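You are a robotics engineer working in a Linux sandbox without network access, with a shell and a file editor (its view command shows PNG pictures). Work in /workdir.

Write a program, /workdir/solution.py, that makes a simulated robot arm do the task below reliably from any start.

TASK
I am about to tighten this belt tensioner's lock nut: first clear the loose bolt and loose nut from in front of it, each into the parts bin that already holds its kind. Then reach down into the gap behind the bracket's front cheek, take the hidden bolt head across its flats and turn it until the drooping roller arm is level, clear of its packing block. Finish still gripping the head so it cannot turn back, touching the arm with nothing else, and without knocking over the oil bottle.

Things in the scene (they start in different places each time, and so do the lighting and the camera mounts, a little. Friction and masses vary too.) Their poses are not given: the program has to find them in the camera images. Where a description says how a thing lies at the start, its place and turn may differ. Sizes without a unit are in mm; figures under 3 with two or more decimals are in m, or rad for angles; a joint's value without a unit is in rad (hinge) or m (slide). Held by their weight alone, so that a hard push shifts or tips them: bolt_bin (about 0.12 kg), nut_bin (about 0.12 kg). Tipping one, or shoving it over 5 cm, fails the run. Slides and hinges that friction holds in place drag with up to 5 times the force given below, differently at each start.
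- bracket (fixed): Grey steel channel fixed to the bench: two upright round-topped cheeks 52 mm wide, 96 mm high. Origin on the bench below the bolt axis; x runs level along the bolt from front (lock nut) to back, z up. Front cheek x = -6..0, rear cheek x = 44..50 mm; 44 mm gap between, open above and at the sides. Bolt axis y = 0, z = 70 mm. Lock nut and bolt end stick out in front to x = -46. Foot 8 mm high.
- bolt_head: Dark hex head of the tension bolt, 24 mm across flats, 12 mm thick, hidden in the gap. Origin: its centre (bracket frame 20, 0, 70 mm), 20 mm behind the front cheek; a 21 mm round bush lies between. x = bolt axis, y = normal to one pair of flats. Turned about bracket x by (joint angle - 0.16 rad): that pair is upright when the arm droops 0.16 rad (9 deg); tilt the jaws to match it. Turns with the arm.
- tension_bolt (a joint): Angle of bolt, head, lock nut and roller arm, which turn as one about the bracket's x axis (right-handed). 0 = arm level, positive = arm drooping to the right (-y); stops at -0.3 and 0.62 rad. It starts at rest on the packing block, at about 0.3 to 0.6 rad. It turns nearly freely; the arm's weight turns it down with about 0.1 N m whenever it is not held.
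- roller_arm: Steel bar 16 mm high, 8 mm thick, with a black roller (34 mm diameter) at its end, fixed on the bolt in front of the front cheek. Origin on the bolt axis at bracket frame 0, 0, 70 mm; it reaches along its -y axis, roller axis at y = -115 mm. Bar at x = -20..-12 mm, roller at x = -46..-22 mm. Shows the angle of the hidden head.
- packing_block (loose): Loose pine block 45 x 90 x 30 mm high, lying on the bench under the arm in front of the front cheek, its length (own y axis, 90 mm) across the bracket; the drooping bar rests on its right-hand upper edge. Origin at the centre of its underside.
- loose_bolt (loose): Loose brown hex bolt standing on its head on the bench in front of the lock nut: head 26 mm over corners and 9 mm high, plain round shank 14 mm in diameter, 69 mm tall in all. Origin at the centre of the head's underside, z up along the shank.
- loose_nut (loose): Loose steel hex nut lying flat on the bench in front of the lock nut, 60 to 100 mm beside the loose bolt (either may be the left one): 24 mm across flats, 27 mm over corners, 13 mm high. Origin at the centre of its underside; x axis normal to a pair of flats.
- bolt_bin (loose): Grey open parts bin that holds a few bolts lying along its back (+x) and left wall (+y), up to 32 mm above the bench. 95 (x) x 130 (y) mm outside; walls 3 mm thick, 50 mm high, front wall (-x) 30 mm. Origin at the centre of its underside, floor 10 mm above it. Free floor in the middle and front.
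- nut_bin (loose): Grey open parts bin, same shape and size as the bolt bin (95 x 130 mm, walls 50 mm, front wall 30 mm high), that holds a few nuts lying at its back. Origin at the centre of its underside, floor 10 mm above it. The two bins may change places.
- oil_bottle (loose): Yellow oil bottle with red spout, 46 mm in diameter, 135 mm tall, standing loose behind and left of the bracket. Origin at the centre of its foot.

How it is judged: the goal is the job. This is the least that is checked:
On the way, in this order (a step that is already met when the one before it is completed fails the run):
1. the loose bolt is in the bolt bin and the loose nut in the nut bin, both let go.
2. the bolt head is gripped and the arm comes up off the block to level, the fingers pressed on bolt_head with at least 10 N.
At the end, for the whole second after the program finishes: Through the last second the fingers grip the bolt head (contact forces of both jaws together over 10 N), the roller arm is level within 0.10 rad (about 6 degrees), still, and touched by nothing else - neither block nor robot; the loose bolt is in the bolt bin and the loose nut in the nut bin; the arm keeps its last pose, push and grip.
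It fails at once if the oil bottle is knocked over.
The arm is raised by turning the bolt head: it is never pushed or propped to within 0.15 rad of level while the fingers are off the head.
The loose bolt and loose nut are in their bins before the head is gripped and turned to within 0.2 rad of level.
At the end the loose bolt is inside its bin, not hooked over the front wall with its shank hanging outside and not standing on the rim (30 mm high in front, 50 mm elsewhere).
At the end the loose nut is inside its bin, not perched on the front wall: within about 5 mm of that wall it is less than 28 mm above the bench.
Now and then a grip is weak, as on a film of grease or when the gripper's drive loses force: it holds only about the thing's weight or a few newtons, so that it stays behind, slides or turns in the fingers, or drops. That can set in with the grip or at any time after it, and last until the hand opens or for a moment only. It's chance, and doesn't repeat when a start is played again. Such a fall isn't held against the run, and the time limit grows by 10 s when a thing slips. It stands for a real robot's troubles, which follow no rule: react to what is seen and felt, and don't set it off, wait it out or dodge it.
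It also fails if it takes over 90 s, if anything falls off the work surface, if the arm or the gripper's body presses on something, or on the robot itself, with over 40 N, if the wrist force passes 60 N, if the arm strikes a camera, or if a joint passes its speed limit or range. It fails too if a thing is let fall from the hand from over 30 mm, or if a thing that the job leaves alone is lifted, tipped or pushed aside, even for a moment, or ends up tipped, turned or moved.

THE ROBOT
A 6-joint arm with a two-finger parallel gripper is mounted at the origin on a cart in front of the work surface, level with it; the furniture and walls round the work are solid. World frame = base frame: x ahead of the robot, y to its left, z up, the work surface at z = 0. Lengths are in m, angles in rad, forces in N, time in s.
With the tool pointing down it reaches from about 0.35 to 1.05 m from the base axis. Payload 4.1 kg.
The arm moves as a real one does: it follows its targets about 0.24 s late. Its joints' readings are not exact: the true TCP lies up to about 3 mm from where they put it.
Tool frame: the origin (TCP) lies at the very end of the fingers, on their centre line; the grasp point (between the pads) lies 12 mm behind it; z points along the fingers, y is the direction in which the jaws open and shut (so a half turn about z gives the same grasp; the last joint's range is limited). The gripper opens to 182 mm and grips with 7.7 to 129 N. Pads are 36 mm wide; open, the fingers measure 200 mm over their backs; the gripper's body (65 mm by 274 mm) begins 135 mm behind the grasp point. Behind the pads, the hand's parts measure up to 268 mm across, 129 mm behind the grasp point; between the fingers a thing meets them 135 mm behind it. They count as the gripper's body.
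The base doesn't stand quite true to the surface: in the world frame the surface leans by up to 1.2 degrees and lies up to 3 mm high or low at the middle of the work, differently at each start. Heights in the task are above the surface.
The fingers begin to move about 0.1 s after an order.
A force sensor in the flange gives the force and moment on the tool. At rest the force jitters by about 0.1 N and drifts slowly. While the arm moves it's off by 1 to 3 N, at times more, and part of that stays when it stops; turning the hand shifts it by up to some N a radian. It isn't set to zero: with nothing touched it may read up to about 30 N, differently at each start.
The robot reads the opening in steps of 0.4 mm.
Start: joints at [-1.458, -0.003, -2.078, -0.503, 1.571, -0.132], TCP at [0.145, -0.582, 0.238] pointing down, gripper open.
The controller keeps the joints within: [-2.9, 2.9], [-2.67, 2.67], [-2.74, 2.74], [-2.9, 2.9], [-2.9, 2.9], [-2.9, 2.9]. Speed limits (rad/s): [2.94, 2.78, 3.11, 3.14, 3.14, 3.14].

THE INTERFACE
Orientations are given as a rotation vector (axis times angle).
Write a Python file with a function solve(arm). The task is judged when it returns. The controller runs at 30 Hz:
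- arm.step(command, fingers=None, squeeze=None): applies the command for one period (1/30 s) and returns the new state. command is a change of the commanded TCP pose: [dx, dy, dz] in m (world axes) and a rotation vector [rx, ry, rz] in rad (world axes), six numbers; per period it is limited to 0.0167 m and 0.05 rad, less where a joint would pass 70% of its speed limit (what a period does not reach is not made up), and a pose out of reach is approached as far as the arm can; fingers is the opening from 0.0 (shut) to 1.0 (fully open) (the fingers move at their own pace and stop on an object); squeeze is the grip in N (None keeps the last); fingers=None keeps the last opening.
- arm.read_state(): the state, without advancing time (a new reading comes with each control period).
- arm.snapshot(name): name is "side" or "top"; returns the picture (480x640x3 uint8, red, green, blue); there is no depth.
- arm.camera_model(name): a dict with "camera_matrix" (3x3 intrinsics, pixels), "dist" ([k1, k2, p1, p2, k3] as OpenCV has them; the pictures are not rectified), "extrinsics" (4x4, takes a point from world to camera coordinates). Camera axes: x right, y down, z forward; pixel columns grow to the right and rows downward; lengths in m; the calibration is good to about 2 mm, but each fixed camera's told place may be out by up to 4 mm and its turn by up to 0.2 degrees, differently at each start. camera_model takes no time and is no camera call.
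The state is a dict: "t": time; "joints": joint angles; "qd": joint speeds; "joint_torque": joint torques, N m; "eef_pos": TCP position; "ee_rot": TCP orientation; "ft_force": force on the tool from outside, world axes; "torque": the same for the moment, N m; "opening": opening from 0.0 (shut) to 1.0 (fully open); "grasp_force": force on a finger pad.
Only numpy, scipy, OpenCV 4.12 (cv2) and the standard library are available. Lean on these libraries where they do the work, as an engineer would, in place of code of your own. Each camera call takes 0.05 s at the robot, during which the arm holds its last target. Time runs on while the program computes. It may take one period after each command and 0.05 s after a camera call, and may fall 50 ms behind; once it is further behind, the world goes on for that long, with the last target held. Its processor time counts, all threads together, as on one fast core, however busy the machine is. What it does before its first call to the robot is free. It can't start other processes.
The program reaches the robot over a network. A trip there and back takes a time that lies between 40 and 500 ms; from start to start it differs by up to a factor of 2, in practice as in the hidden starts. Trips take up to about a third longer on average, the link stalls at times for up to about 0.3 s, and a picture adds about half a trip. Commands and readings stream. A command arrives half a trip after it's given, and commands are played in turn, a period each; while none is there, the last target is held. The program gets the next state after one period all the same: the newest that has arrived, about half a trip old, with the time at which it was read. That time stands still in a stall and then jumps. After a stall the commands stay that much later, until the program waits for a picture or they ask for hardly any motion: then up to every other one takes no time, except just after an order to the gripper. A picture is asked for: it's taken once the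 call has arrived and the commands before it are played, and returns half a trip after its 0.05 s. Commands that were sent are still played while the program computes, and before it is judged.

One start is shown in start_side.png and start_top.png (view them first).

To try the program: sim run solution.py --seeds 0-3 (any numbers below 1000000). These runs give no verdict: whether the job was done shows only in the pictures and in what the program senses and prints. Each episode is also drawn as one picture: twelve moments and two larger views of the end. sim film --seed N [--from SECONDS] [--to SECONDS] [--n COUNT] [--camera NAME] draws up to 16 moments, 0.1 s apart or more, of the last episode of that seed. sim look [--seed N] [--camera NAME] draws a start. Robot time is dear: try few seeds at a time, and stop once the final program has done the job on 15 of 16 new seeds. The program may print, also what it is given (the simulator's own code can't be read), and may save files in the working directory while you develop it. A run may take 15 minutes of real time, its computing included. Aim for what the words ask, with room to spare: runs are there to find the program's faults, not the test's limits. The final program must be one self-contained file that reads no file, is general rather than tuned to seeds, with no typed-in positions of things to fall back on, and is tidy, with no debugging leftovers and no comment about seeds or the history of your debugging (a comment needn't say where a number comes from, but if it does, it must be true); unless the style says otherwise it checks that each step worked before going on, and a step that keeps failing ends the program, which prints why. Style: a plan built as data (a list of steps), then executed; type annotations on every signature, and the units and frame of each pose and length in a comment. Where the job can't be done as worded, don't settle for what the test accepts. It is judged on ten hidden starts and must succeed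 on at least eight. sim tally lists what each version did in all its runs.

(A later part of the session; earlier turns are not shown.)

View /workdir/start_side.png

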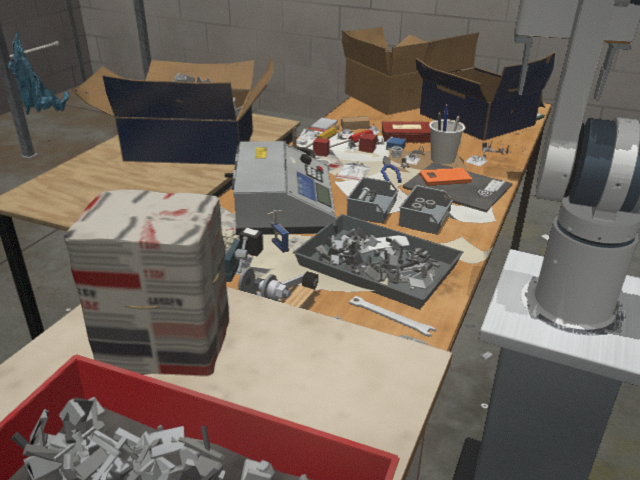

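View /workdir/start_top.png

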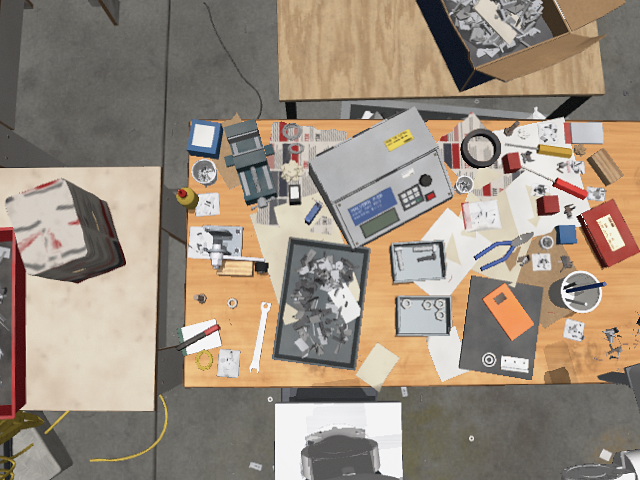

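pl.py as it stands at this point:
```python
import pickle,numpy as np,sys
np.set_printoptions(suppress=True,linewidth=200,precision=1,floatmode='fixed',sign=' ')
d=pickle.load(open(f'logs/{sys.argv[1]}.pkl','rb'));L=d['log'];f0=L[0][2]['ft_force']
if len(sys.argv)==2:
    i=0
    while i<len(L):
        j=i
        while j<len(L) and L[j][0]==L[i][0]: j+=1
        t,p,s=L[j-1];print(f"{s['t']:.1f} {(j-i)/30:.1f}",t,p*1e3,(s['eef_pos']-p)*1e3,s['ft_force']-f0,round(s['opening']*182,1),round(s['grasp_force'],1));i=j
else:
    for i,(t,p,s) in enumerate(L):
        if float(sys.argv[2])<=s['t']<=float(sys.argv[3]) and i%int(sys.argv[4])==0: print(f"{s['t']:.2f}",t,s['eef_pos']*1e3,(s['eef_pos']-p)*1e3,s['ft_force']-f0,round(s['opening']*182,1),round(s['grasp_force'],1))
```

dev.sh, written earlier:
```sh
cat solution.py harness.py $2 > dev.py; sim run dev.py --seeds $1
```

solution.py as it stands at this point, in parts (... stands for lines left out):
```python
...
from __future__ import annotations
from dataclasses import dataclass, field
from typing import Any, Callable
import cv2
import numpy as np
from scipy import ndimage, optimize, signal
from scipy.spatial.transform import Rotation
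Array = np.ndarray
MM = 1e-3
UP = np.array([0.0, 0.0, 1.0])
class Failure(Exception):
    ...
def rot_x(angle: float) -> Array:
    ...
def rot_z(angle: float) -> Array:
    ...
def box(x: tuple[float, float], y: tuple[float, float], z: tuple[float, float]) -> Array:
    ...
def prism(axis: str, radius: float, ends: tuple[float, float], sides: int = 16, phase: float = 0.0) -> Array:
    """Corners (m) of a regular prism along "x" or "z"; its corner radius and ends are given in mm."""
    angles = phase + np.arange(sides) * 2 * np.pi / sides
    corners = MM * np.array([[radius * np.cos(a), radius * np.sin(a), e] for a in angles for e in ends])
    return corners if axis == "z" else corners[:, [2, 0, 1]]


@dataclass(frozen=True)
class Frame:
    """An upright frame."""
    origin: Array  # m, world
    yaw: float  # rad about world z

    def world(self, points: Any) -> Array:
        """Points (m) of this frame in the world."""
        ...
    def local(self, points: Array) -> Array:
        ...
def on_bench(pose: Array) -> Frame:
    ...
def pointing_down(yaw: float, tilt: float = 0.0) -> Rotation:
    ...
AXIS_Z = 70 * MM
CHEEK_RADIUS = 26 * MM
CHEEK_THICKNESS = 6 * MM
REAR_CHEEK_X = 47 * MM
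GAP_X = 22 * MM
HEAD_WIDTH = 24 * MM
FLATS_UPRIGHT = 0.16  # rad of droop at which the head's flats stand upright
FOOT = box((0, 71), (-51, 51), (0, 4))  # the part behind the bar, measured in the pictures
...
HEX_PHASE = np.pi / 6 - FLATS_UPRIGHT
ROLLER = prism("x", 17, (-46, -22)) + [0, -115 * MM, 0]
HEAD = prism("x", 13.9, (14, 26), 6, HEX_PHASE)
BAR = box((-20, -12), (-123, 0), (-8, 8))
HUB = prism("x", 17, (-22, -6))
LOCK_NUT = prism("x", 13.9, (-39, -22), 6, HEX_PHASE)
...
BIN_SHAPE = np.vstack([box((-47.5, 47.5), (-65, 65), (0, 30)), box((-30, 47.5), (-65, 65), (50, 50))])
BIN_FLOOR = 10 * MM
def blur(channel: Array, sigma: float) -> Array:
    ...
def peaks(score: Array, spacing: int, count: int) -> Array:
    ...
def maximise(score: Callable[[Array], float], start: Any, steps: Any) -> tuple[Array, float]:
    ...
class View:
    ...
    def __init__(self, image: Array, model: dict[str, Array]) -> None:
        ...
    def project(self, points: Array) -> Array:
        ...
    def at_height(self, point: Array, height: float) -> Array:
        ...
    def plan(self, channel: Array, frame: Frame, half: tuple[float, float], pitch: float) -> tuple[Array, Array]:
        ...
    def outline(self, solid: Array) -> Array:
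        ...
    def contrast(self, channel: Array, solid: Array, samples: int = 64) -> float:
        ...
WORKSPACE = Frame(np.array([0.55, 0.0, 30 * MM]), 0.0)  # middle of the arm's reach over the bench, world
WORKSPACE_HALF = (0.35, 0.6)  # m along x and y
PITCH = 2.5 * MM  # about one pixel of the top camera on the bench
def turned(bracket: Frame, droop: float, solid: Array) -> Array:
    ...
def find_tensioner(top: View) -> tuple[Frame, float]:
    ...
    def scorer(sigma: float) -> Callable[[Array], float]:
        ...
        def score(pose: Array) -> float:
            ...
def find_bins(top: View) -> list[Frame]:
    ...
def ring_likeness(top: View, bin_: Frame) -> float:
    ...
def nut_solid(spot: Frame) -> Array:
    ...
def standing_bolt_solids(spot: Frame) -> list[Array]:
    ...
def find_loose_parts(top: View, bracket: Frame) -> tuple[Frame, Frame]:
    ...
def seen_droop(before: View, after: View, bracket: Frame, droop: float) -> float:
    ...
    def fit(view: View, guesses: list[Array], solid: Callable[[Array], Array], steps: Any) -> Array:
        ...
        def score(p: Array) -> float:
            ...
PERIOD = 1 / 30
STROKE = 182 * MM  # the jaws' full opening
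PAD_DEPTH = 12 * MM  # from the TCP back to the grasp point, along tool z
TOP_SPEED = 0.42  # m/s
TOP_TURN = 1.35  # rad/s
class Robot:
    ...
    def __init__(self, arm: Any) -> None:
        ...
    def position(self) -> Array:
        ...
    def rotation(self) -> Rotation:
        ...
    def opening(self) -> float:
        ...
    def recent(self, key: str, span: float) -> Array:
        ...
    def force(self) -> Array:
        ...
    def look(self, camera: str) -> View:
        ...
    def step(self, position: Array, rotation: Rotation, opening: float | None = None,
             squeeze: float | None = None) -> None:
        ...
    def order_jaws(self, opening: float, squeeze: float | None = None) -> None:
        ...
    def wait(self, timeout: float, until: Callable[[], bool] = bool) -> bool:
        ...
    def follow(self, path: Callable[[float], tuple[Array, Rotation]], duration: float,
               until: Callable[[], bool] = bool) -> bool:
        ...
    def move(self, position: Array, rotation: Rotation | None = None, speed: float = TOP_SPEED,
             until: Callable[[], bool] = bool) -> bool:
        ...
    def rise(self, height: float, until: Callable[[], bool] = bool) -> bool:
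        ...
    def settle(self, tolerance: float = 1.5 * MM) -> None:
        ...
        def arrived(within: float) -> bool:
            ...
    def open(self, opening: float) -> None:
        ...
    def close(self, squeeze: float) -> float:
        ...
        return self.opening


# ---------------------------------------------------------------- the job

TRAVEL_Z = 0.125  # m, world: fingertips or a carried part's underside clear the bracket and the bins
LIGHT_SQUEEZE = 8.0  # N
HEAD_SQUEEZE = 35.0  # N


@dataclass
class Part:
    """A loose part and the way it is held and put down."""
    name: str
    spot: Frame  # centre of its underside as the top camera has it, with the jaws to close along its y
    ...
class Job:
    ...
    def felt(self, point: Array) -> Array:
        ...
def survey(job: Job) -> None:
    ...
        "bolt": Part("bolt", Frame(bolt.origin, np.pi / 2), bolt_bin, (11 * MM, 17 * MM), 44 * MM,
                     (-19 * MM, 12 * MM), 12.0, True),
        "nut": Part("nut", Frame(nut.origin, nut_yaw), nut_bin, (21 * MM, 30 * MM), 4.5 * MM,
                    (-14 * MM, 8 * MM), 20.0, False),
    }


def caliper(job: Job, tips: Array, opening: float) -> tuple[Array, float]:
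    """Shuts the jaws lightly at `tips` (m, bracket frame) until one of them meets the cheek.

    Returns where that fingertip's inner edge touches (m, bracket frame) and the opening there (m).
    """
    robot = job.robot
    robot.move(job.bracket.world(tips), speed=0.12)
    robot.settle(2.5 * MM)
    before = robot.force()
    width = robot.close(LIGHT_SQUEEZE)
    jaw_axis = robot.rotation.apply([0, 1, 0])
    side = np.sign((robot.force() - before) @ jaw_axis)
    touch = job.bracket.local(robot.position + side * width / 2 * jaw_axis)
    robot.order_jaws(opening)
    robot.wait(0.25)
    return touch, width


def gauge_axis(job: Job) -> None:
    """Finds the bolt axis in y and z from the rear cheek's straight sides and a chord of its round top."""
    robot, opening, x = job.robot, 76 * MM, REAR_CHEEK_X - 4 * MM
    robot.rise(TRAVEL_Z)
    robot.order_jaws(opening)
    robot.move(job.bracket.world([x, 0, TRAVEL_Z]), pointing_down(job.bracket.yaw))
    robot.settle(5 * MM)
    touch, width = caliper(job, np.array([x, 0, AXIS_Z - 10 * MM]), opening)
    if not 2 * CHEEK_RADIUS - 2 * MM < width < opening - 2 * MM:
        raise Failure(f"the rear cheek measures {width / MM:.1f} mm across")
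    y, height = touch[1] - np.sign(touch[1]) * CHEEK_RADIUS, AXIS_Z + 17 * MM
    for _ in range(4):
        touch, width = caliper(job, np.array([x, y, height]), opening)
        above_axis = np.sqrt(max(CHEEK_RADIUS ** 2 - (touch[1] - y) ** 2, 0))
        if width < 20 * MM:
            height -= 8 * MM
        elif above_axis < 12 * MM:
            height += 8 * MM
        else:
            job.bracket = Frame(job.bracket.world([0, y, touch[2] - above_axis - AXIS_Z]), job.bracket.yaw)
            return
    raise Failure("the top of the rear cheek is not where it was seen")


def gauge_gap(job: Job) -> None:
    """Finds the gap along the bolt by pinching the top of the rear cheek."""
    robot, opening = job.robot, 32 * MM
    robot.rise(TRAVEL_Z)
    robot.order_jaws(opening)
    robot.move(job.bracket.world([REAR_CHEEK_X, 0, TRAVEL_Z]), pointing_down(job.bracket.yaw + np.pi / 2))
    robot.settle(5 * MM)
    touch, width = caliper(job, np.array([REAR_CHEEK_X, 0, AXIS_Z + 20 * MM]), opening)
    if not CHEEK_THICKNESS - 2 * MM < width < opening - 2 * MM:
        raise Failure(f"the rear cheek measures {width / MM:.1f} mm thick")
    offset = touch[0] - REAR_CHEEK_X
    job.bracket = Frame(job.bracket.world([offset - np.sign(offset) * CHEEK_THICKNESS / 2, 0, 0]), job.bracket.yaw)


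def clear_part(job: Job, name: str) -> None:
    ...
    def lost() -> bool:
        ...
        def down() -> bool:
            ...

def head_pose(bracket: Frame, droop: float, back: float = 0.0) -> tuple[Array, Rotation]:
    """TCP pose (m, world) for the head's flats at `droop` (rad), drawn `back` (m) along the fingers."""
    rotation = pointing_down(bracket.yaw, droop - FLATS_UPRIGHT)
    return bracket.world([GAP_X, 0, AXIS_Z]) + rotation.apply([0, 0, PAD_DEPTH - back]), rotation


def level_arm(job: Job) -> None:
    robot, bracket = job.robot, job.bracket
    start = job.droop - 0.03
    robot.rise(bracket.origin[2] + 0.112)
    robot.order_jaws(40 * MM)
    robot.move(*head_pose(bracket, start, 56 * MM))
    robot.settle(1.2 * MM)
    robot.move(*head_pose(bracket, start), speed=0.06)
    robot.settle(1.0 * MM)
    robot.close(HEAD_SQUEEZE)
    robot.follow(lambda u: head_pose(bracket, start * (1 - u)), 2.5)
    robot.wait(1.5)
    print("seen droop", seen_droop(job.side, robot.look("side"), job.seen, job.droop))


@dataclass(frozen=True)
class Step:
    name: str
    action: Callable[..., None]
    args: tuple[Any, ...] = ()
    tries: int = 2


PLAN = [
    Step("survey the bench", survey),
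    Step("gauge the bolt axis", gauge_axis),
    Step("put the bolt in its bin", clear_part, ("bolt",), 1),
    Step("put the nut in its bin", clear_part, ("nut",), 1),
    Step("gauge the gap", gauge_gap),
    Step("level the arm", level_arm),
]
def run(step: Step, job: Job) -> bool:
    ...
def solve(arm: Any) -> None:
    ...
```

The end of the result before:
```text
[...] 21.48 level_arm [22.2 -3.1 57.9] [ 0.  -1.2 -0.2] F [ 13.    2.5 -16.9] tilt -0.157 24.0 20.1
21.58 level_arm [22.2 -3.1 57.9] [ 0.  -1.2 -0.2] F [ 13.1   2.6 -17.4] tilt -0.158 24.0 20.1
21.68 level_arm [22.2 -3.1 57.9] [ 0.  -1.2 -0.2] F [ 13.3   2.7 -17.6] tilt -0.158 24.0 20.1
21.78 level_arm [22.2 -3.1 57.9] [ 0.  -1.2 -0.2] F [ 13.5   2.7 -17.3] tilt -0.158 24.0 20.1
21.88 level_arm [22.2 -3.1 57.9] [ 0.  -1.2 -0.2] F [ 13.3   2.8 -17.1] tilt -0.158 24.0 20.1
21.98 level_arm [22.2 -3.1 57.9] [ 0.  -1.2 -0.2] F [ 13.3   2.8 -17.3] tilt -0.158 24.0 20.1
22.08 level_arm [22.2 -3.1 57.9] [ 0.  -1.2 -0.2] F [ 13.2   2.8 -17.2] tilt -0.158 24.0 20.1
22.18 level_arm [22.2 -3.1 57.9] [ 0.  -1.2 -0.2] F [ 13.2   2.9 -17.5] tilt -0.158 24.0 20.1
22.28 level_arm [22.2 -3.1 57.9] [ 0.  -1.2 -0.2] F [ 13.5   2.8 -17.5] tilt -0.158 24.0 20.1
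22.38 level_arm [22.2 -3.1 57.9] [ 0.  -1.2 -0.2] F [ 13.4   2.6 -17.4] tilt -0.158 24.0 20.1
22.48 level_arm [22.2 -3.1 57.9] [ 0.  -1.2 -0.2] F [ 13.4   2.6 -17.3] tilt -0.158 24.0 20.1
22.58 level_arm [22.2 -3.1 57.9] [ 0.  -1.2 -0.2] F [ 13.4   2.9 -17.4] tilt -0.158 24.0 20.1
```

```bash
cd /workdir; python3 - <<'E'
s=open('solution.py').read()
def rep(a,b):
    global s
    assert s.count(a)==1,(a,s.count(a)); s=s.replace(a,b)
rep('''HEAD_SQUEEZE = 35.0  # N
''','''TURN_SQUEEZE = 15.0  # N: the pads slide on the head before the stiff arm can overload its wrist
HOLD_SQUEEZE = 22.0  # N
''')
rep('''def caliper(''','''def hover(robot: Robot, position: Array, rotation: Rotation, opening: float) -> None:
    """Goes over everything to a TCP pose (m, world) and sets the jaws (m) there."""
    robot.rise(TRAVEL_Z)
    robot.move(position, rotation)
    robot.open(opening)
    robot.settle(5 * MM)


def caliper(''')
rep('''    robot, opening, x = job.robot, 76 * MM, REAR_CHEEK_X - 4 * MM
    robot.rise(TRAVEL_Z)
    robot.order_jaws(opening)
    robot.move(job.bracket.world([x, 0, TRAVEL_Z]), pointing_down(job.bracket.yaw))
    robot.settle(5 * MM)
''','''    opening, x = 78 * MM, REAR_CHEEK_X - 4 * MM
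    job.robot.order_jaws(opening)
    hover(job.robot, job.bracket.world([x, 0, TRAVEL_Z]), pointing_down(job.bracket.yaw), opening)
''')
rep('''    robot, opening = job.robot, 32 * MM
    robot.rise(TRAVEL_Z)
    robot.order_jaws(opening)
    robot.move(job.bracket.world([REAR_CHEEK_X, 0, TRAVEL_Z]), pointing_down(job.bracket.yaw + np.pi / 2))
    robot.settle(5 * MM)
''','''    opening = 40 * MM
    hover(job.robot, job.bracket.world([REAR_CHEEK_X, 0, TRAVEL_Z]), pointing_down(job.bracket.yaw + np.pi / 2), opening)
''')
rep('''    robot.rise(TRAVEL_Z)
    robot.order_jaws(part.width[1] + 24 * MM)
    robot.move(np.append(tips[:2], TRAVEL_Z), pointing_down(part.spot.yaw))
    robot.settle(5 * MM)
''','''    hover(robot, np.append(tips[:2], TRAVEL_Z), pointing_down(part.spot.yaw), part.width[1] + 28 * MM)
''')
a=s.index('def level_arm');b=s.index('@dataclass(frozen=True)\nclass Step')
s=s[:a]+'''def straddle_head(job: Job) -> None:
    """Comes down on both sides of the head with the jaws wider than the cheeks."""
    robot, droop = job.robot, job.droop - TILT_LEAD
    hover(robot, *head_pose(job.bracket, droop, 64 * MM), HEAD_OPENING)
    robot.move(*head_pose(job.bracket, droop), speed=0.08)
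    robot.settle(1.0 * MM)


def grip_fault(robot: Robot) -> str | None:
    """What is wrong with the grip on the head, if anything."""
    if abs(robot.opening - HEAD_WIDTH) > 0.9 * MM:
        return f"the jaws are {robot.opening / MM:.1f} mm apart, not flat on the head"
    if robot.recent("grasp_force", 0.09).mean() < 0.7 * TURN_SQUEEZE:
        return "the grip on the head is weak"
    return None


def level_arm(job: Job) -> None:
    """Grips the head and turns it until the arm is level; if that fails, lays the arm back on its block."""
    robot, start = job.robot, job.droop - TILT_LEAD
    robot.close(TURN_SQUEEZE)
    fault = grip_fault(robot)
    if not fault:
        robot.follow(lambda u: head_pose(job.bracket, start * (1 - u)), 2.5)
        robot.order_jaws(0.0, HOLD_SQUEEZE)
        robot.wait(0.4)
        droop = seen_droop(job.side, robot.look("side"), job.seen, job.droop)
        robot.wait(0.2)
        fault = grip_fault(robot) or (f"the arm is seen {droop:.2f} rad off level" if abs(droop) > 0.09 else None)
        if not fault:
            print(f"The arm is seen {droop:+.3f} rad from level.")
            return
        robot.order_jaws(0.0, TURN_SQUEEZE)
        robot.follow(lambda u: head_pose(job.bracket, start * u), 2.0)
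        robot.wait(0.3)
    robot.open(HEAD_OPENING)
    robot.settle(1.0 * MM)
    raise Failure(fault)


'''+s[b:]
rep('''HOLD_SQUEEZE = 22.0  # N
''','''HOLD_SQUEEZE = 22.0  # N
HEAD_OPENING = 68 * MM
TILT_LEAD = 0.03  # rad: the jaws meet the head a little ahead of it, since it can only give way upwards
''')
rep('''    Step("level the arm", level_arm),''','''    Step("straddle the head", straddle_head),
    Step("level the arm", level_arm, tries=4),''')
open('solution.py','w').write(s)
E
sh dev.sh 1-6
```

```text
seed 1: ran (47.31 s, 0.59 s of it while the program computed)
  peaks (forces smoothed over 0.04 s; joint_speed as a share of its limit): {'wrist_N': 33.05, 'joint_speed': 0.37}
  printed:
    key 77498
    [0.0] survey the bench True 
       caliper [ 43.4 -31.2  60.8] 53.8
       caliper [ 43.1 -21.2  87.9] 31.3
    [9.6] gauge the bolt axis True off [ 0.  -5.2 -2.6] droop 0.457
    [21.7] put the bolt in its bin True -0.0017774994785375933
    [32.4] put the nut in its bin True 
       caliper [50.3 -0.4 91. ] 6.1
    [36.9] gauge the gap True off [ 0.3 -5.2 -2.6] droop 0.457
    [42.0] straddle the head True 
    The arm is seen +0.065 rad from level.
    [45.9] level the arm True 
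    Done: parts in their bins, arm held level.
seed 2: ran (49.98 s, 0.57 s of it while the program computed)
  peaks (forces smoothed over 0.04 s; joint_speed as a share of its limit): {'wrist_N': 32.56, 'joint_speed': 0.4}
  printed:
    key 90483
    [0.0] survey the bench True 
       caliper [ 43.6 -29.   60.7] 51.9
       caliper [43.  16.8 87.7] 40.5
    [10.2] gauge the bolt axis True off [-0.  -3.   0.9] droop 0.468
    [22.5] put the bolt in its bin True -0.005484720118755039
    [34.5] put the nut in its bin True 
       caliper [36.7 -0.4 90.5] 19.5
    [39.4] gauge the gap True off [-7.3 -3.   0.9] droop 0.468
    [44.5] straddle the head True 
    The arm is seen -0.015 rad from level.
    [48.5] level the arm True 
    Done: parts in their bins, arm held level.
seed 3: ran (29.07 s, 0.65 s of it while the program computed)
  peaks (forces smoothed over 0.04 s; joint_speed as a share of its limit): {'wrist_N': 25.93, 'joint_speed': 0.41}
  printed:
    key 83139
    [0.0] survey the bench True 
       caliper [43.  28.8 61. ] 55.0
       caliper [42.9 20.6 87.6] 36.3
    [9.6] gauge the bolt axis True off [-0.   2.8 -1.3] droop 0.438
    [21.6] put the bolt in its bin True -0.0034161174764986563
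    put the nut in its bin, try 1 of 1: the nut slipped out of the jaws
    [27.6] put the nut in its bin False 
    Stopped: could not put the nut in its bin.
seed 4: ran (48.76 s, 0.59 s of it while the program computed)
  peaks (forces smoothed over 0.04 s; joint_speed as a share of its limit): {'wrist_N': 34.54, 'joint_speed': 0.38}
  printed:
    key 81940
    [0.0] survey the bench True 
       caliper [ 43.3 -26.9  60.9] 51.9
       caliper [ 42.5 -19.8  87.5] 37.8
    [9.6] gauge the bolt axis True off [-0.  -0.9 -0.4] droop 0.434
    [22.0] put the bolt in its bin True 0.00044111034779339975
    [33.3] put the nut in its bin True 
       caliper [51.9 -0.5 91. ] 8.0
    [38.1] gauge the gap True off [ 1.9 -0.9 -0.4] droop 0.434
    [43.3] straddle the head True 
    The arm is seen +0.060 rad from level.
    [47.4] level the arm True 
    Done: parts in their bins, arm held level.
seed 5: ran (49.86 s, 0.61 s of it while the program computed)
  peaks (forces smoothed over 0.04 s; joint_speed as a share of its limit): {'wrist_N': 33.42, 'joint_speed': 0.38}
  printed:
    key 82029
    [0.0] survey the bench True 
       caliper [ 43.3 -27.2  60.9] 51.9
       caliper [ 42.4 -21.4  87.4] 40.5
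    [9.6] gauge the bolt axis True off [-0.  -1.2  1.1] droop 0.44
    [22.5] put the bolt in its bin True -0.008586161594511997
    [34.5] put the nut in its bin True 
       caliper [41.1 -0.5 90.2] 10.3
    [39.3] gauge the gap True off [-2.9 -1.2  1.1] droop 0.44
    [44.4] straddle the head True 
    The arm is seen +0.050 rad from level.
    [48.4] level the arm True 
    Done: parts in their bins, arm held level.
seed 6: ran (49.1 s, 0.62 s of it while the program computed)
  peaks (forces smoothed over 0.04 s; joint_speed as a share of its limit): {'wrist_N': 30.85, 'joint_speed': 0.37}
  printed:
    key 54522
    [0.0] survey the bench True 
       caliper [43.2 25.7 60.9] 51.9
       caliper [42.7 19.2 87.6] 39.3
    [9.2] gauge the bolt axis True off [-0.  -0.3  0.3] droop 0.461
    [21.8] put the bolt in its bin True -0.002694203448522149
    [33.8] put the nut in its bin True 
       caliper [40.7 -0.5 90.4] 11.4
    [38.6] gauge the gap True off [-3.3 -0.3  0.3] droop 0.461
    [43.6] straddle the head True 
    The arm is seen +0.070 rad from level.
    [47.7] level the arm True 
    Done: parts in their bins, arm held level.
seed 1 drawn, picture: /workdir/pics/film_21_1.png
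seed 2 drawn, picture: /workdir/pics/film_21_2.png
seed 3 drawn, picture: /workdir/pics/film_21_3.png
seed 4 drawn, picture: /workdir/pics/film_21_4.png
seed 5 drawn, picture: /workdir/pics/film_21_5.png
seed 6 drawn, picture: /workdir/pics/film_21_6.png
6 run
```

```bash
cd /workdir; python3 pl.py 54522; python3 pl.py 83139 25.5 28 2; tail -n 4 logs/*.txt
```

View /workdir/pics/film_21_6.png

```text
1.0 0.0 gauge_axis/order_jaws [ 144.8 -581.8  237.8] [ 0.0  0.0 -0.0] [ 0.0  0.0  0.0] 182.1 0.0
1.0 0.0 gauge_axis/hover/rise/move [ 144.8 -581.8  237.8] [ 0.0  0.0 -0.0] [-0.2 -0.3 -0.2] 182.1 0.0
4.5 3.5 gauge_axis/hover/move [ 587.3  275.8  125.0] [-17.8 -26.6   3.9] [-4.6 -1.3  0.3] 77.9 0.0
4.6 0.0 gauge_axis/hover/open/order_jaws [ 587.5  276.0  125.0] [-15.1 -22.5   3.7] [-4.0 -1.0 -0.2] 77.9 0.0
4.6 0.0 gauge_axis/hover/open [ 587.5  276.0  125.0] [-12.3 -18.5   3.6] [-4.0 -1.2  0.4] 77.9 0.0
5.1 0.5 gauge_axis/hover/settle [ 587.5  276.0  125.0] [-0.0 -0.7  1.2] [-3.9 -1.6 -0.1] 77.9 0.0
6.0 0.8 gauge_axis/caliper/caliper/move [ 587.5  276.0   60.3] [ 0.4 -0.1 23.2] [-3.9 -0.5  0.4] 77.9 0.0
6.5 0.5 gauge_axis/caliper/caliper/settle [ 587.5  276.0   60.0] [ 0.4 -0.2  1.7] [-4.0 -0.9  0.3] 77.9 0.0
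6.5 0.0 gauge_axis/caliper/caliper/close/order_jaws [ 587.5  276.0   60.0] [ 0.4 -0.2  1.7] [-4.3 -1.1  0.0] 77.9 0.0
7.1 0.5 gauge_axis/caliper/caliper/close [ 587.5  276.0   60.0] [ 0.2 -0.2  0.9] [-0.1  3.2 -0.2] 51.9 8.0
7.1 0.0 gauge_axis/caliper/caliper/order_jaws [ 587.5  276.0   60.0] [ 0.2 -0.2  0.9] [-0.4  3.3 -0.2] 51.9 8.0
7.4 0.3 gauge_axis/caliper/caliper [ 587.5  276.0   60.0] [ 0.2 -0.3  0.9] [-4.2 -0.6  0.4] 65.6 0.0
7.7 0.4 gauge_axis/caliper/caliper/move [ 587.5  275.7   86.4] [ -0.5  -0.3 -25.1] [-3.2 -0.6 -0.1] 77.9 0.0
8.3 0.5 gauge_axis/caliper/caliper/settle [ 587.5  275.7   87.0] [-0.8 -0.4 -0.5] [-3.7 -1.3 -0.6] 77.9 0.0
8.3 0.0 gauge_axis/caliper/caliper/close/order_jaws [ 587.5  275.7   87.0] [-0.8 -0.4 -0.5] [-3.9 -1.3 -0.7] 77.9 0.0
8.9 0.6 gauge_axis/caliper/caliper/close [ 587.5  275.7   87.0] [-0.2 -0.2  0.6] [-4.6  0.7 -1.3] 39.3 5.9
8.9 0.0 gauge_axis/caliper/caliper/order_jaws [ 587.5  275.7   87.0] [-0.2 -0.2  0.6] [-4.6  0.6 -1.4] 39.3 5.8
9.2 0.3 gauge_axis/caliper/caliper [ 587.5  275.7   87.0] [-0.2 -0.2  0.7] [-4.0 -0.9 -0.3] 52.7 0.0
9.6 0.4 clear_part/hover/rise/move [ 587.5  275.7  124.1] [ -1.2  -0.5 -32.6] [-3.5 -1.5 -1.5] 77.9 0.0
11.4 1.8 clear_part/hover/move [ 411.0  313.6  125.0] [23.3 -6.7  3.9] [-3.9 -4.8 -0.0] 77.9 0.0
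11.4 0.0 clear_part/hover/open/order_jaws [ 410.8  313.7  125.0] [20.6 -6.1  3.9] [-4.2 -4.5  0.4] 77.9 0.0
11.8 0.4 clear_part/hover/open [ 410.8  313.7  125.0] [ 2.9 -2.1  1.7] [-2.8 -5.1  0.2] 45.8 0.0
12.2 0.3 clear_part/hover/settle [ 410.8  313.7  125.0] [ 0.3 -0.6  0.8] [-3.1 -5.1 -0.0] 45.0 0.0
13.0 0.8 clear_part/move [ 410.8  313.7   44.7] [ 0.9 -0.0 30.6] [-3.5 -5.1 -0.0] 45.0 0.0
13.8 0.8 clear_part/settle [ 410.8  313.7   44.3] [ 0.2 -0.4  1.1] [-3.2 -5.2  0.5] 45.0 0.0
13.9 0.0 clear_part/close/order_jaws [ 410.8  313.7   44.3] [ 0.2 -0.4  1.0] [-3.2 -5.4  0.5] 45.0 0.0
14.4 0.6 clear_part/close [ 410.8  313.7   44.3] [ 0.0 -0.5  0.7] [-3.4 -4.9 -0.4] 13.7 11.9
15.0 0.6 clear_part/rise/move [ 410.8  313.7  133.1] [ -7.2  -4.4 -60.7] [-3.7 -5.3 -1.3] 13.7 11.9
16.9 1.9 clear_part/move [ 480.1 -198.7  134.0] [-9.2 52.8 -1.3] [-3.5 -0.5  0.1] 13.7 11.9
17.7 0.8 clear_part/settle [ 480.1 -199.2  134.0] [ 0.0  0.1  0.7] [-4.1 -0.3 -1.0] 13.7 11.9
18.4 0.7 clear_part/move [ 480.1 -199.2   69.2] [ 5.5 -3.6 36.4] [-4.5 -1.1 -0.6] 13.7 11.9
19.3 0.9 clear_part/settle [ 480.1 -199.2   68.7] [ 0.4 -0.5  1.1] [-3.1 -0.7 -0.4] 13.7 11.9
20.7 1.5 clear_part/move [ 480.1 -199.2   43.8] [ 0.9 -0.7  8.2] [-4.2  1.9 12.9] 13.7 12.0
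20.8 0.0 clear_part/open/order_jaws [ 480.1 -199.2   43.7] [ 1.4 -1.0  8.1] [-4.4  2.5 17.6] 13.7 12.0
21.2 0.5 clear_part/open [ 480.1 -199.2   43.7] [ 0.6 -0.6  1.4] [-3.0 -0.6  0.1] 26.3 0.0
21.8 0.5 clear_part/rise/move [ 480.1 -199.2  124.1] [ -2.9   1.5 -77.9] [-3.7 -1.2 -1.0] 27.9 0.0
21.8 0.0 clear_part/hover/rise/move [ 480.1 -199.2  125.0] [ -4.2   2.3 -76.6] [-3.0 -0.8 -1.5] 27.9 0.0
24.0 2.2 clear_part/hover/move [ 426.1  243.7  125.0] [  4.4 -55.6  -0.5] [-1.5 -4.4 -0.6] 27.9 0.0
24.1 0.0 clear_part/hover/open/order_jaws [ 426.0  244.0  125.0] [  3.4 -49.8  -0.6] [-1.7 -5.0 -0.3] 27.9 0.0
24.6 0.5 clear_part/hover/open [ 426.0  244.0  125.0] [-0.3 -2.4  0.4] [-1.9 -5.8 -0.2] 56.9 0.0
24.9 0.3 clear_part/hover/settle [ 426.0  244.0  125.0] [-0.0 -1.0  0.7] [-2.5 -5.8  0.5] 58.0 0.0
26.1 1.2 clear_part/move [ 426.0  244.0    5.1] [  4.4   1.1  28.1] [-2.5 -6.1  0.2] 58.0 0.0
26.9 0.8 clear_part/settle [ 426.0  244.0    4.8] [ 0.4 -0.4  1.1] [-2.5 -5.1  0.7] 58.0 0.0
27.0 0.0 clear_part/close/order_jaws [ 426.0  244.0    4.8] [ 0.4 -0.5  1.1] [-2.0 -5.0  0.7] 58.0 0.0
27.5 0.6 clear_part/close [ 426.0  244.0    4.8] [ 0.1 -0.6  0.8] [-2.3 -5.5  1.3] 23.7 20.0
28.1 0.6 clear_part/rise/move [ 426.0  244.0   93.6] [ -7.1  -3.3 -59.3] [-2.9 -4.6 -1.0] 23.7 20.0
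30.3 2.2 clear_part/move [ 366.1 -207.9   94.5] [ 0.8 36.9 -2.2] [-3.9 -1.2  0.1] 23.7 20.0
31.0 0.8 clear_part/settle [ 366.1 -208.2   94.5] [ 0.0 -0.0  0.6] [-4.0 -0.1  0.0] 23.7 20.0
32.0 1.0 clear_part/move [ 366.1 -208.2   15.8] [ 5.0 -4.6 24.6] [-3.9 -0.9 -0.0] 23.7 20.0
32.9 0.8 clear_part/settle [ 366.1 -208.2   15.6] [ 0.5 -0.7  1.1] [-3.4 -0.4  0.2] 23.7 20.0
32.9 0.0 clear_part/open/order_jaws [ 366.1 -208.2   15.6] [ 0.4 -0.7  1.1] [-3.4 -0.5 -0.0] 23.7 20.0
33.2 0.3 clear_part/open [ 366.1 -208.2   15.6] [ 0.2 -0.5  0.8] [-3.5 -0.9  0.2] 36.6 0.0
33.8 0.6 clear_part/rise/move [ 366.1 -208.2  124.0] [ -6.2   5.0 -68.3] [-3.2 -0.6 -0.7] 37.8 0.0
33.9 0.0 gauge_gap/hover/rise/move [ 366.1 -208.2  125.0] [ -5.3   4.2 -61.0] [-3.1 -1.1 -0.6] 37.8 0.0
35.8 1.9 gauge_gap/hover/move [ 591.3  275.2  125.3] [-19.0 -47.7   0.7] [-3.6 -3.8 -1.3] 37.8 0.0
35.8 0.0 gauge_gap/hover/open/order_jaws [ 591.5  275.6  125.3] [-16.1 -41.2   0.6] [-3.0 -3.6 -0.9] 37.8 0.0
36.0 0.2 gauge_gap/hover/open [ 591.5  275.6  125.3] [ -3.9 -12.7   0.5] [-3.6 -4.3 -0.2] 38.5 0.0
36.6 0.6 gauge_gap/hover/settle [ 591.5  275.6  125.3] [-0.0 -0.8  0.9] [-3.1 -5.2 -0.4] 40.1 0.0
37.1 0.5 gauge_gap/caliper/caliper/move [ 591.5  275.6   90.9] [  3.1   0.5  28.6] [-4.1 -5.2  1.3] 40.1 0.0
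37.6 0.6 gauge_gap/caliper/caliper/settle [ 591.5  275.6   90.3] [ 0.6 -0.4  1.8] [-3.8 -4.7  0.5] 40.1 0.0
37.7 0.0 gauge_gap/caliper/caliper/close/order_jaws [ 591.5  275.6   90.3] [ 0.5 -0.4  1.7] [-3.6 -4.9  0.5] 40.1 0.0
38.3 0.6 gauge_gap/caliper/caliper/close [ 591.5  275.6   90.3] [-0.6 -0.5  0.4] [-18.6  -2.2  12.7] 11.4 8.1
38.3 0.0 gauge_gap/caliper/caliper/order_jaws [ 591.5  275.6   90.3] [-0.6 -0.5  0.4] [-18.7  -2.1  12.8] 11.4 8.1
38.6 0.3 gauge_gap/caliper/caliper [ 591.5  275.6   90.3] [-0.5 -0.7  0.4] [-3.8 -4.2 -0.5] 25.2 0.0
38.9 0.4 straddle_head/hover/rise/move [ 591.5  275.6  124.2] [ -1.6  -1.1 -33.0] [-2.3 -4.6 -0.7] 40.1 0.0
40.7 1.8 straddle_head/hover/move [ 562.6  262.8  120.5] [ 3.7  6.6  3.3] [-3.7 -2.0  1.0] 40.1 0.0
40.7 0.0 straddle_head/hover/open/order_jaws [ 562.6  262.8  120.4] [ 3.2  6.3  3.2] [-4.3 -1.5  0.5] 40.1 0.0
41.1 0.4 straddle_head/hover/open [ 562.6  262.8  120.4] [ 0.3  2.8  1.8] [-3.7 -0.2 -0.2] 67.2 0.0
41.5 0.4 straddle_head/hover/settle [ 562.6  262.8  120.4] [ 0.2 -0.4  0.8] [-3.9 -0.6  0.4] 67.9 0.0
42.7 1.2 straddle_head/move [ 563.3  279.9   58.9] [-0.2 -3.9 13.0] [-3.0 -0.9  0.6] 67.9 0.0
43.6 0.9 straddle_head/settle [ 563.3  279.9   58.8] [ 0.0  0.0  1.0] [-3.3 -0.7  0.9] 67.9 0.0
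43.6 0.0 level_arm/close/order_jaws [ 563.3  279.9   58.8] [ 0.0  0.0  1.0] [-3.3 -0.7  0.9] 67.9 0.0
44.4 0.7 level_arm/close [ 563.3  279.9   58.8] [ 0.1  0.5  1.1] [ 4.1  6.6 -3.0] 24.0 15.0
46.9 2.5 level_arm [ 563.1  274.8   58.5] [-0.8 -0.3 -0.2] [14.0  6.2 -6.8] 24.0 15.0
46.9 0.0 level_arm/order_jaws [ 563.1  274.8   58.5] [-0.8 -0.4 -0.2] [14.2  6.0 -6.6] 24.0 15.0
47.7 0.6 level_arm [ 563.1  274.8   58.5] [-0.7 -0.7 -0.1] [13.6  5.7 -6.2] 24.0 22.0
25.54 clear_part/move [ 420.7  324.6   48.1] [  4.0   1.6  38.8] [-0.9 -1.0 -0.0] 58.0 0.0
25.60 clear_part/move [ 420.5  324.6   40.2] [  3.8   1.5  34.7] [-1.5 -1.4 -0.2] 58.0 0.0
25.67 clear_part/move [ 420.3  324.4   31.7] [  3.6   1.4  28.2] [-1.1 -2.2 -0.1] 58.0 0.0
25.73 clear_part/settle [ 420.0  324.3   24.1] [  3.4   1.2  20.8] [-2.1 -0.9 -0.6] 58.0 0.0
25.80 clear_part/settle [ 419.8  324.1   17.6] [  3.1   1.1  14.3] [-1.0 -1.1  0.3] 58.0 0.0
25.87 clear_part/settle [ 419.2  323.8   12.3] [ 2.6  0.8  9.1] [-1.4 -1.8 -0.4] 58.0 0.0
25.93 clear_part/settle [ 418.4  323.4    8.6] [ 1.7  0.3  5.4] [-1.1 -1.4 -0.8] 58.0 0.0
26.00 clear_part/settle [ 417.8  323.0    6.5] [ 1.1 -0.0  3.3] [-1.6 -1.0 -1.3] 58.0 0.0
26.07 clear_part/settle [ 417.6  322.9    5.7] [ 0.9 -0.1  2.4] [-1.6 -1.1 -0.8] 58.0 0.0
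26.14 clear_part/settle [ 417.6  322.9    5.4] [ 0.9 -0.1  2.2] [-1.5 -1.0 -0.4] 58.0 0.0
26.20 clear_part/settle [ 417.6  322.9    5.3] [ 0.9 -0.1  2.1] [-1.5 -1.0  0.0] 58.0 0.0
26.27 clear_part/settle [ 417.5  322.9    5.1] [ 0.9 -0.2  1.9] [-1.4 -0.8 -0.1] 58.0 0.0
26.34 clear_part/settle [ 417.4  322.8    4.9] [ 0.7 -0.3  1.6] [-1.4 -1.0 -0.4] 58.0 0.0
26.40 clear_part/settle [ 417.2  322.7    4.6] [ 0.6 -0.3  1.4] [-1.3 -1.1  0.1] 58.0 0.0
26.47 clear_part/settle [ 417.1  322.7    4.4] [ 0.4 -0.4  1.2] [-1.3 -0.8  0.1] 58.0 0.0
26.54 clear_part/settle [ 417.0  322.6    4.3] [ 0.3 -0.5  1.0] [-1.2 -0.7 -0.2] 58.0 0.0
26.60 clear_part/close [ 416.9  322.6    4.2] [ 0.2 -0.5  0.9] [-1.2 -1.0  0.1] 58.0 0.0
26.67 clear_part/close [ 416.9  322.5    4.1] [ 0.2 -0.5  0.9] [-1.1 -1.2 -0.1] 58.0 0.0
26.74 clear_part/close [ 416.8  322.5    4.1] [ 0.2 -0.5  0.8] [-1.4 -1.0 -0.2] 58.0 0.0
26.80 clear_part/close [ 416.8  322.5    4.0] [ 0.2 -0.6  0.8] [-1.0 -1.2 -0.2] 55.3 0.0
26.88 clear_part/close [ 416.8  322.5    4.0] [ 0.1 -0.6  0.8] [-1.1 -1.0 -0.2] 40.8 0.0
26.93 clear_part/close [ 416.8  322.5    4.0] [ 0.1 -0.6  0.8] [-1.0 -1.3 -0.3] 26.7 0.0
27.00 clear_part/close [ 416.8  322.5    4.0] [ 0.1 -0.6  0.8] [-1.2 -1.2  0.1] 23.3 20.0
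27.07 clear_part/close [ 416.8  322.5    4.0] [ 0.1 -0.6  0.8] [-1.2 -1.3  0.1] 23.3 20.0
27.13 clear_part/close [ 416.8  322.5    4.0] [ 0.1 -0.6  0.8] [-1.3 -1.4  0.8] 23.3 20.0
27.20 clear_part/rise/move [ 416.8  322.5    4.0] [ 0.1 -0.6  0.8] [-1.4 -1.3 -0.2] 23.7 2.6
27.27 clear_part/rise/move [ 416.8  322.5    4.0] [ 0.1 -0.6 -2.7] [-1.1 -1.4  0.2] 23.7 1.9
27.34 clear_part/rise/move [ 416.8  322.5    4.0] [  0.1  -0.6 -12.0] [-1.0 -1.3 -0.2] 23.7 1.9
27.41 clear_part/rise/move [ 416.8  322.5    4.0] [  0.1  -0.6 -25.3] [-1.3 -1.5 -0.2] 23.7 1.9
27.48 clear_part/rise/move [ 416.8  322.5    4.1] [  0.2  -0.6 -40.7] [-1.8 -1.5 -2.1] 23.7 1.9
27.54 clear_part/rise/move [ 415.9  322.0    5.6] [ -0.7  -1.1 -55.3] [-0.8 -1.0 -3.1] 23.7 1.9
27.60 clear_part/rise/move [ 414.3  321.1    9.6] [ -2.3  -2.0 -65.9] [-0.3 -1.7 -3.2] 22.1 0.2
==> logs/54522.txt <==
47.56 level_arm [21.3 -2.7 58. ] [-0.7 -0.7 -0.1] F [13.7  5.8 -6.3] tilt -0.157 24.0 22.0
47.59 level_arm [21.3 -2.7 58.1] [-0.7 -0.7 -0.1] F [13.6  5.5 -6.1] tilt -0.157 24.0 22.0
47.62 level_arm [21.3 -2.7 58. ] [-0.7 -0.7 -0.1] F [13.8  5.7 -6. ] tilt -0.157 24.0 22.0
47.66 level_arm [21.3 -2.7 58. ] [-0.7 -0.7 -0.1] F [13.5  5.6 -6.2] tilt -0.157 24.0 22.0

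==> logs/77498.txt <==
45.76 level_arm [21.  -2.5 58.1] [-0.9 -0.7 -0.1] F [18.6 13.4 -4.6] tilt -0.157 24.0 22.0
45.79 level_arm [21.  -2.5 58.1] [-0.9 -0.7 -0.1] F [18.8 13.4 -4.5] tilt -0.157 24.0 22.0
45.83 level_arm [21.  -2.5 58.1] [-0.9 -0.7 -0.1] F [18.7 13.5 -4.5] tilt -0.157 24.0 22.0
45.87 level_arm [21.  -2.5 58.1] [-0.9 -0.7 -0.1] F [18.7 13.4 -4.3] tilt -0.157 24.0 22.0

==> logs/81940.txt <==
47.22 level_arm [21.7 -2.6 58.3] [-0.3 -0.7  0.2] F [22.   4.9 -3.6] tilt -0.156 24.0 22.0
47.24 level_arm [21.7 -2.6 58.3] [-0.3 -0.7  0.2] F [21.8  4.7 -3.2] tilt -0.156 24.0 22.0
47.28 level_arm [21.7 -2.6 58.3] [-0.3 -0.7  0.2] F [21.9  4.8 -3.4] tilt -0.156 24.0 22.0
47.32 level_arm [21.7 -2.6 58.3] [-0.3 -0.7  0.2] F [22.   4.7 -3.1] tilt -0.157 24.0 22.0

==> logs/82029.txt <==
48.29 level_arm [21.3 -2.7 58.2] [-0.7 -0.8  0. ] F [16.5  8.  -4.2] tilt -0.158 24.0 22.0
48.33 level_arm [21.3 -2.7 58.2] [-0.7 -0.8  0. ] F [16.6  7.7 -4.2] tilt -0.158 24.0 22.0
48.35 level_arm [21.3 -2.7 58.2] [-0.7 -0.8  0. ] F [16.5  7.8 -4. ] tilt -0.158 24.0 22.0
48.38 level_arm [21.3 -2.7 58.2] [-0.7 -0.8  0. ] F [16.7  7.8 -4.2] tilt -0.158 24.0 22.0

==> logs/83139.txt <==

==> logs/85774.txt <==
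22.48 level_arm [22.2 -3.1 57.9] [ 0.  -1.2 -0.2] F [ 13.4   2.6 -17.3] tilt -0.158 24.0 20.1
22.52 level_arm [22.2 -3.1 57.9] [ 0.  -1.2 -0.2] F [ 13.2   3.  -17.3] tilt -0.158 24.0 20.1
22.55 level_arm [22.2 -3.1 57.9] [ 0.  -1.2 -0.2] F [ 13.2   2.7 -17.7] tilt -0.158 24.0 20.1
22.58 level_arm [22.2 -3.1 57.9] [ 0.  -1.2 -0.2] F [ 13.4   2.9 -17.4] tilt -0.158 24.0 20.1

==> logs/90483.txt <==
48.46 level_arm [21.8 -3.  58. ] [-0.2 -1.1 -0.1] F [16.8  7.6 -8.4] tilt -0.158 24.0 22.0
48.48 level_arm [21.8 -3.  58. ] [-0.3 -1.1 -0.1] F [16.4  7.5 -8.7] tilt -0.158 24.0 22.0
48.52 level_arm [21.8 -3.  58. ] [-0.3 -1.1 -0.1] F [16.9  7.4 -8.2] tilt -0.158 24.0 22.0
48.55 level_arm [21.8 -3.  58. ] [-0.3 -1.1 -0.1] F [16.9  7.5 -8.3] tilt -0.158 24.0 22.0
```

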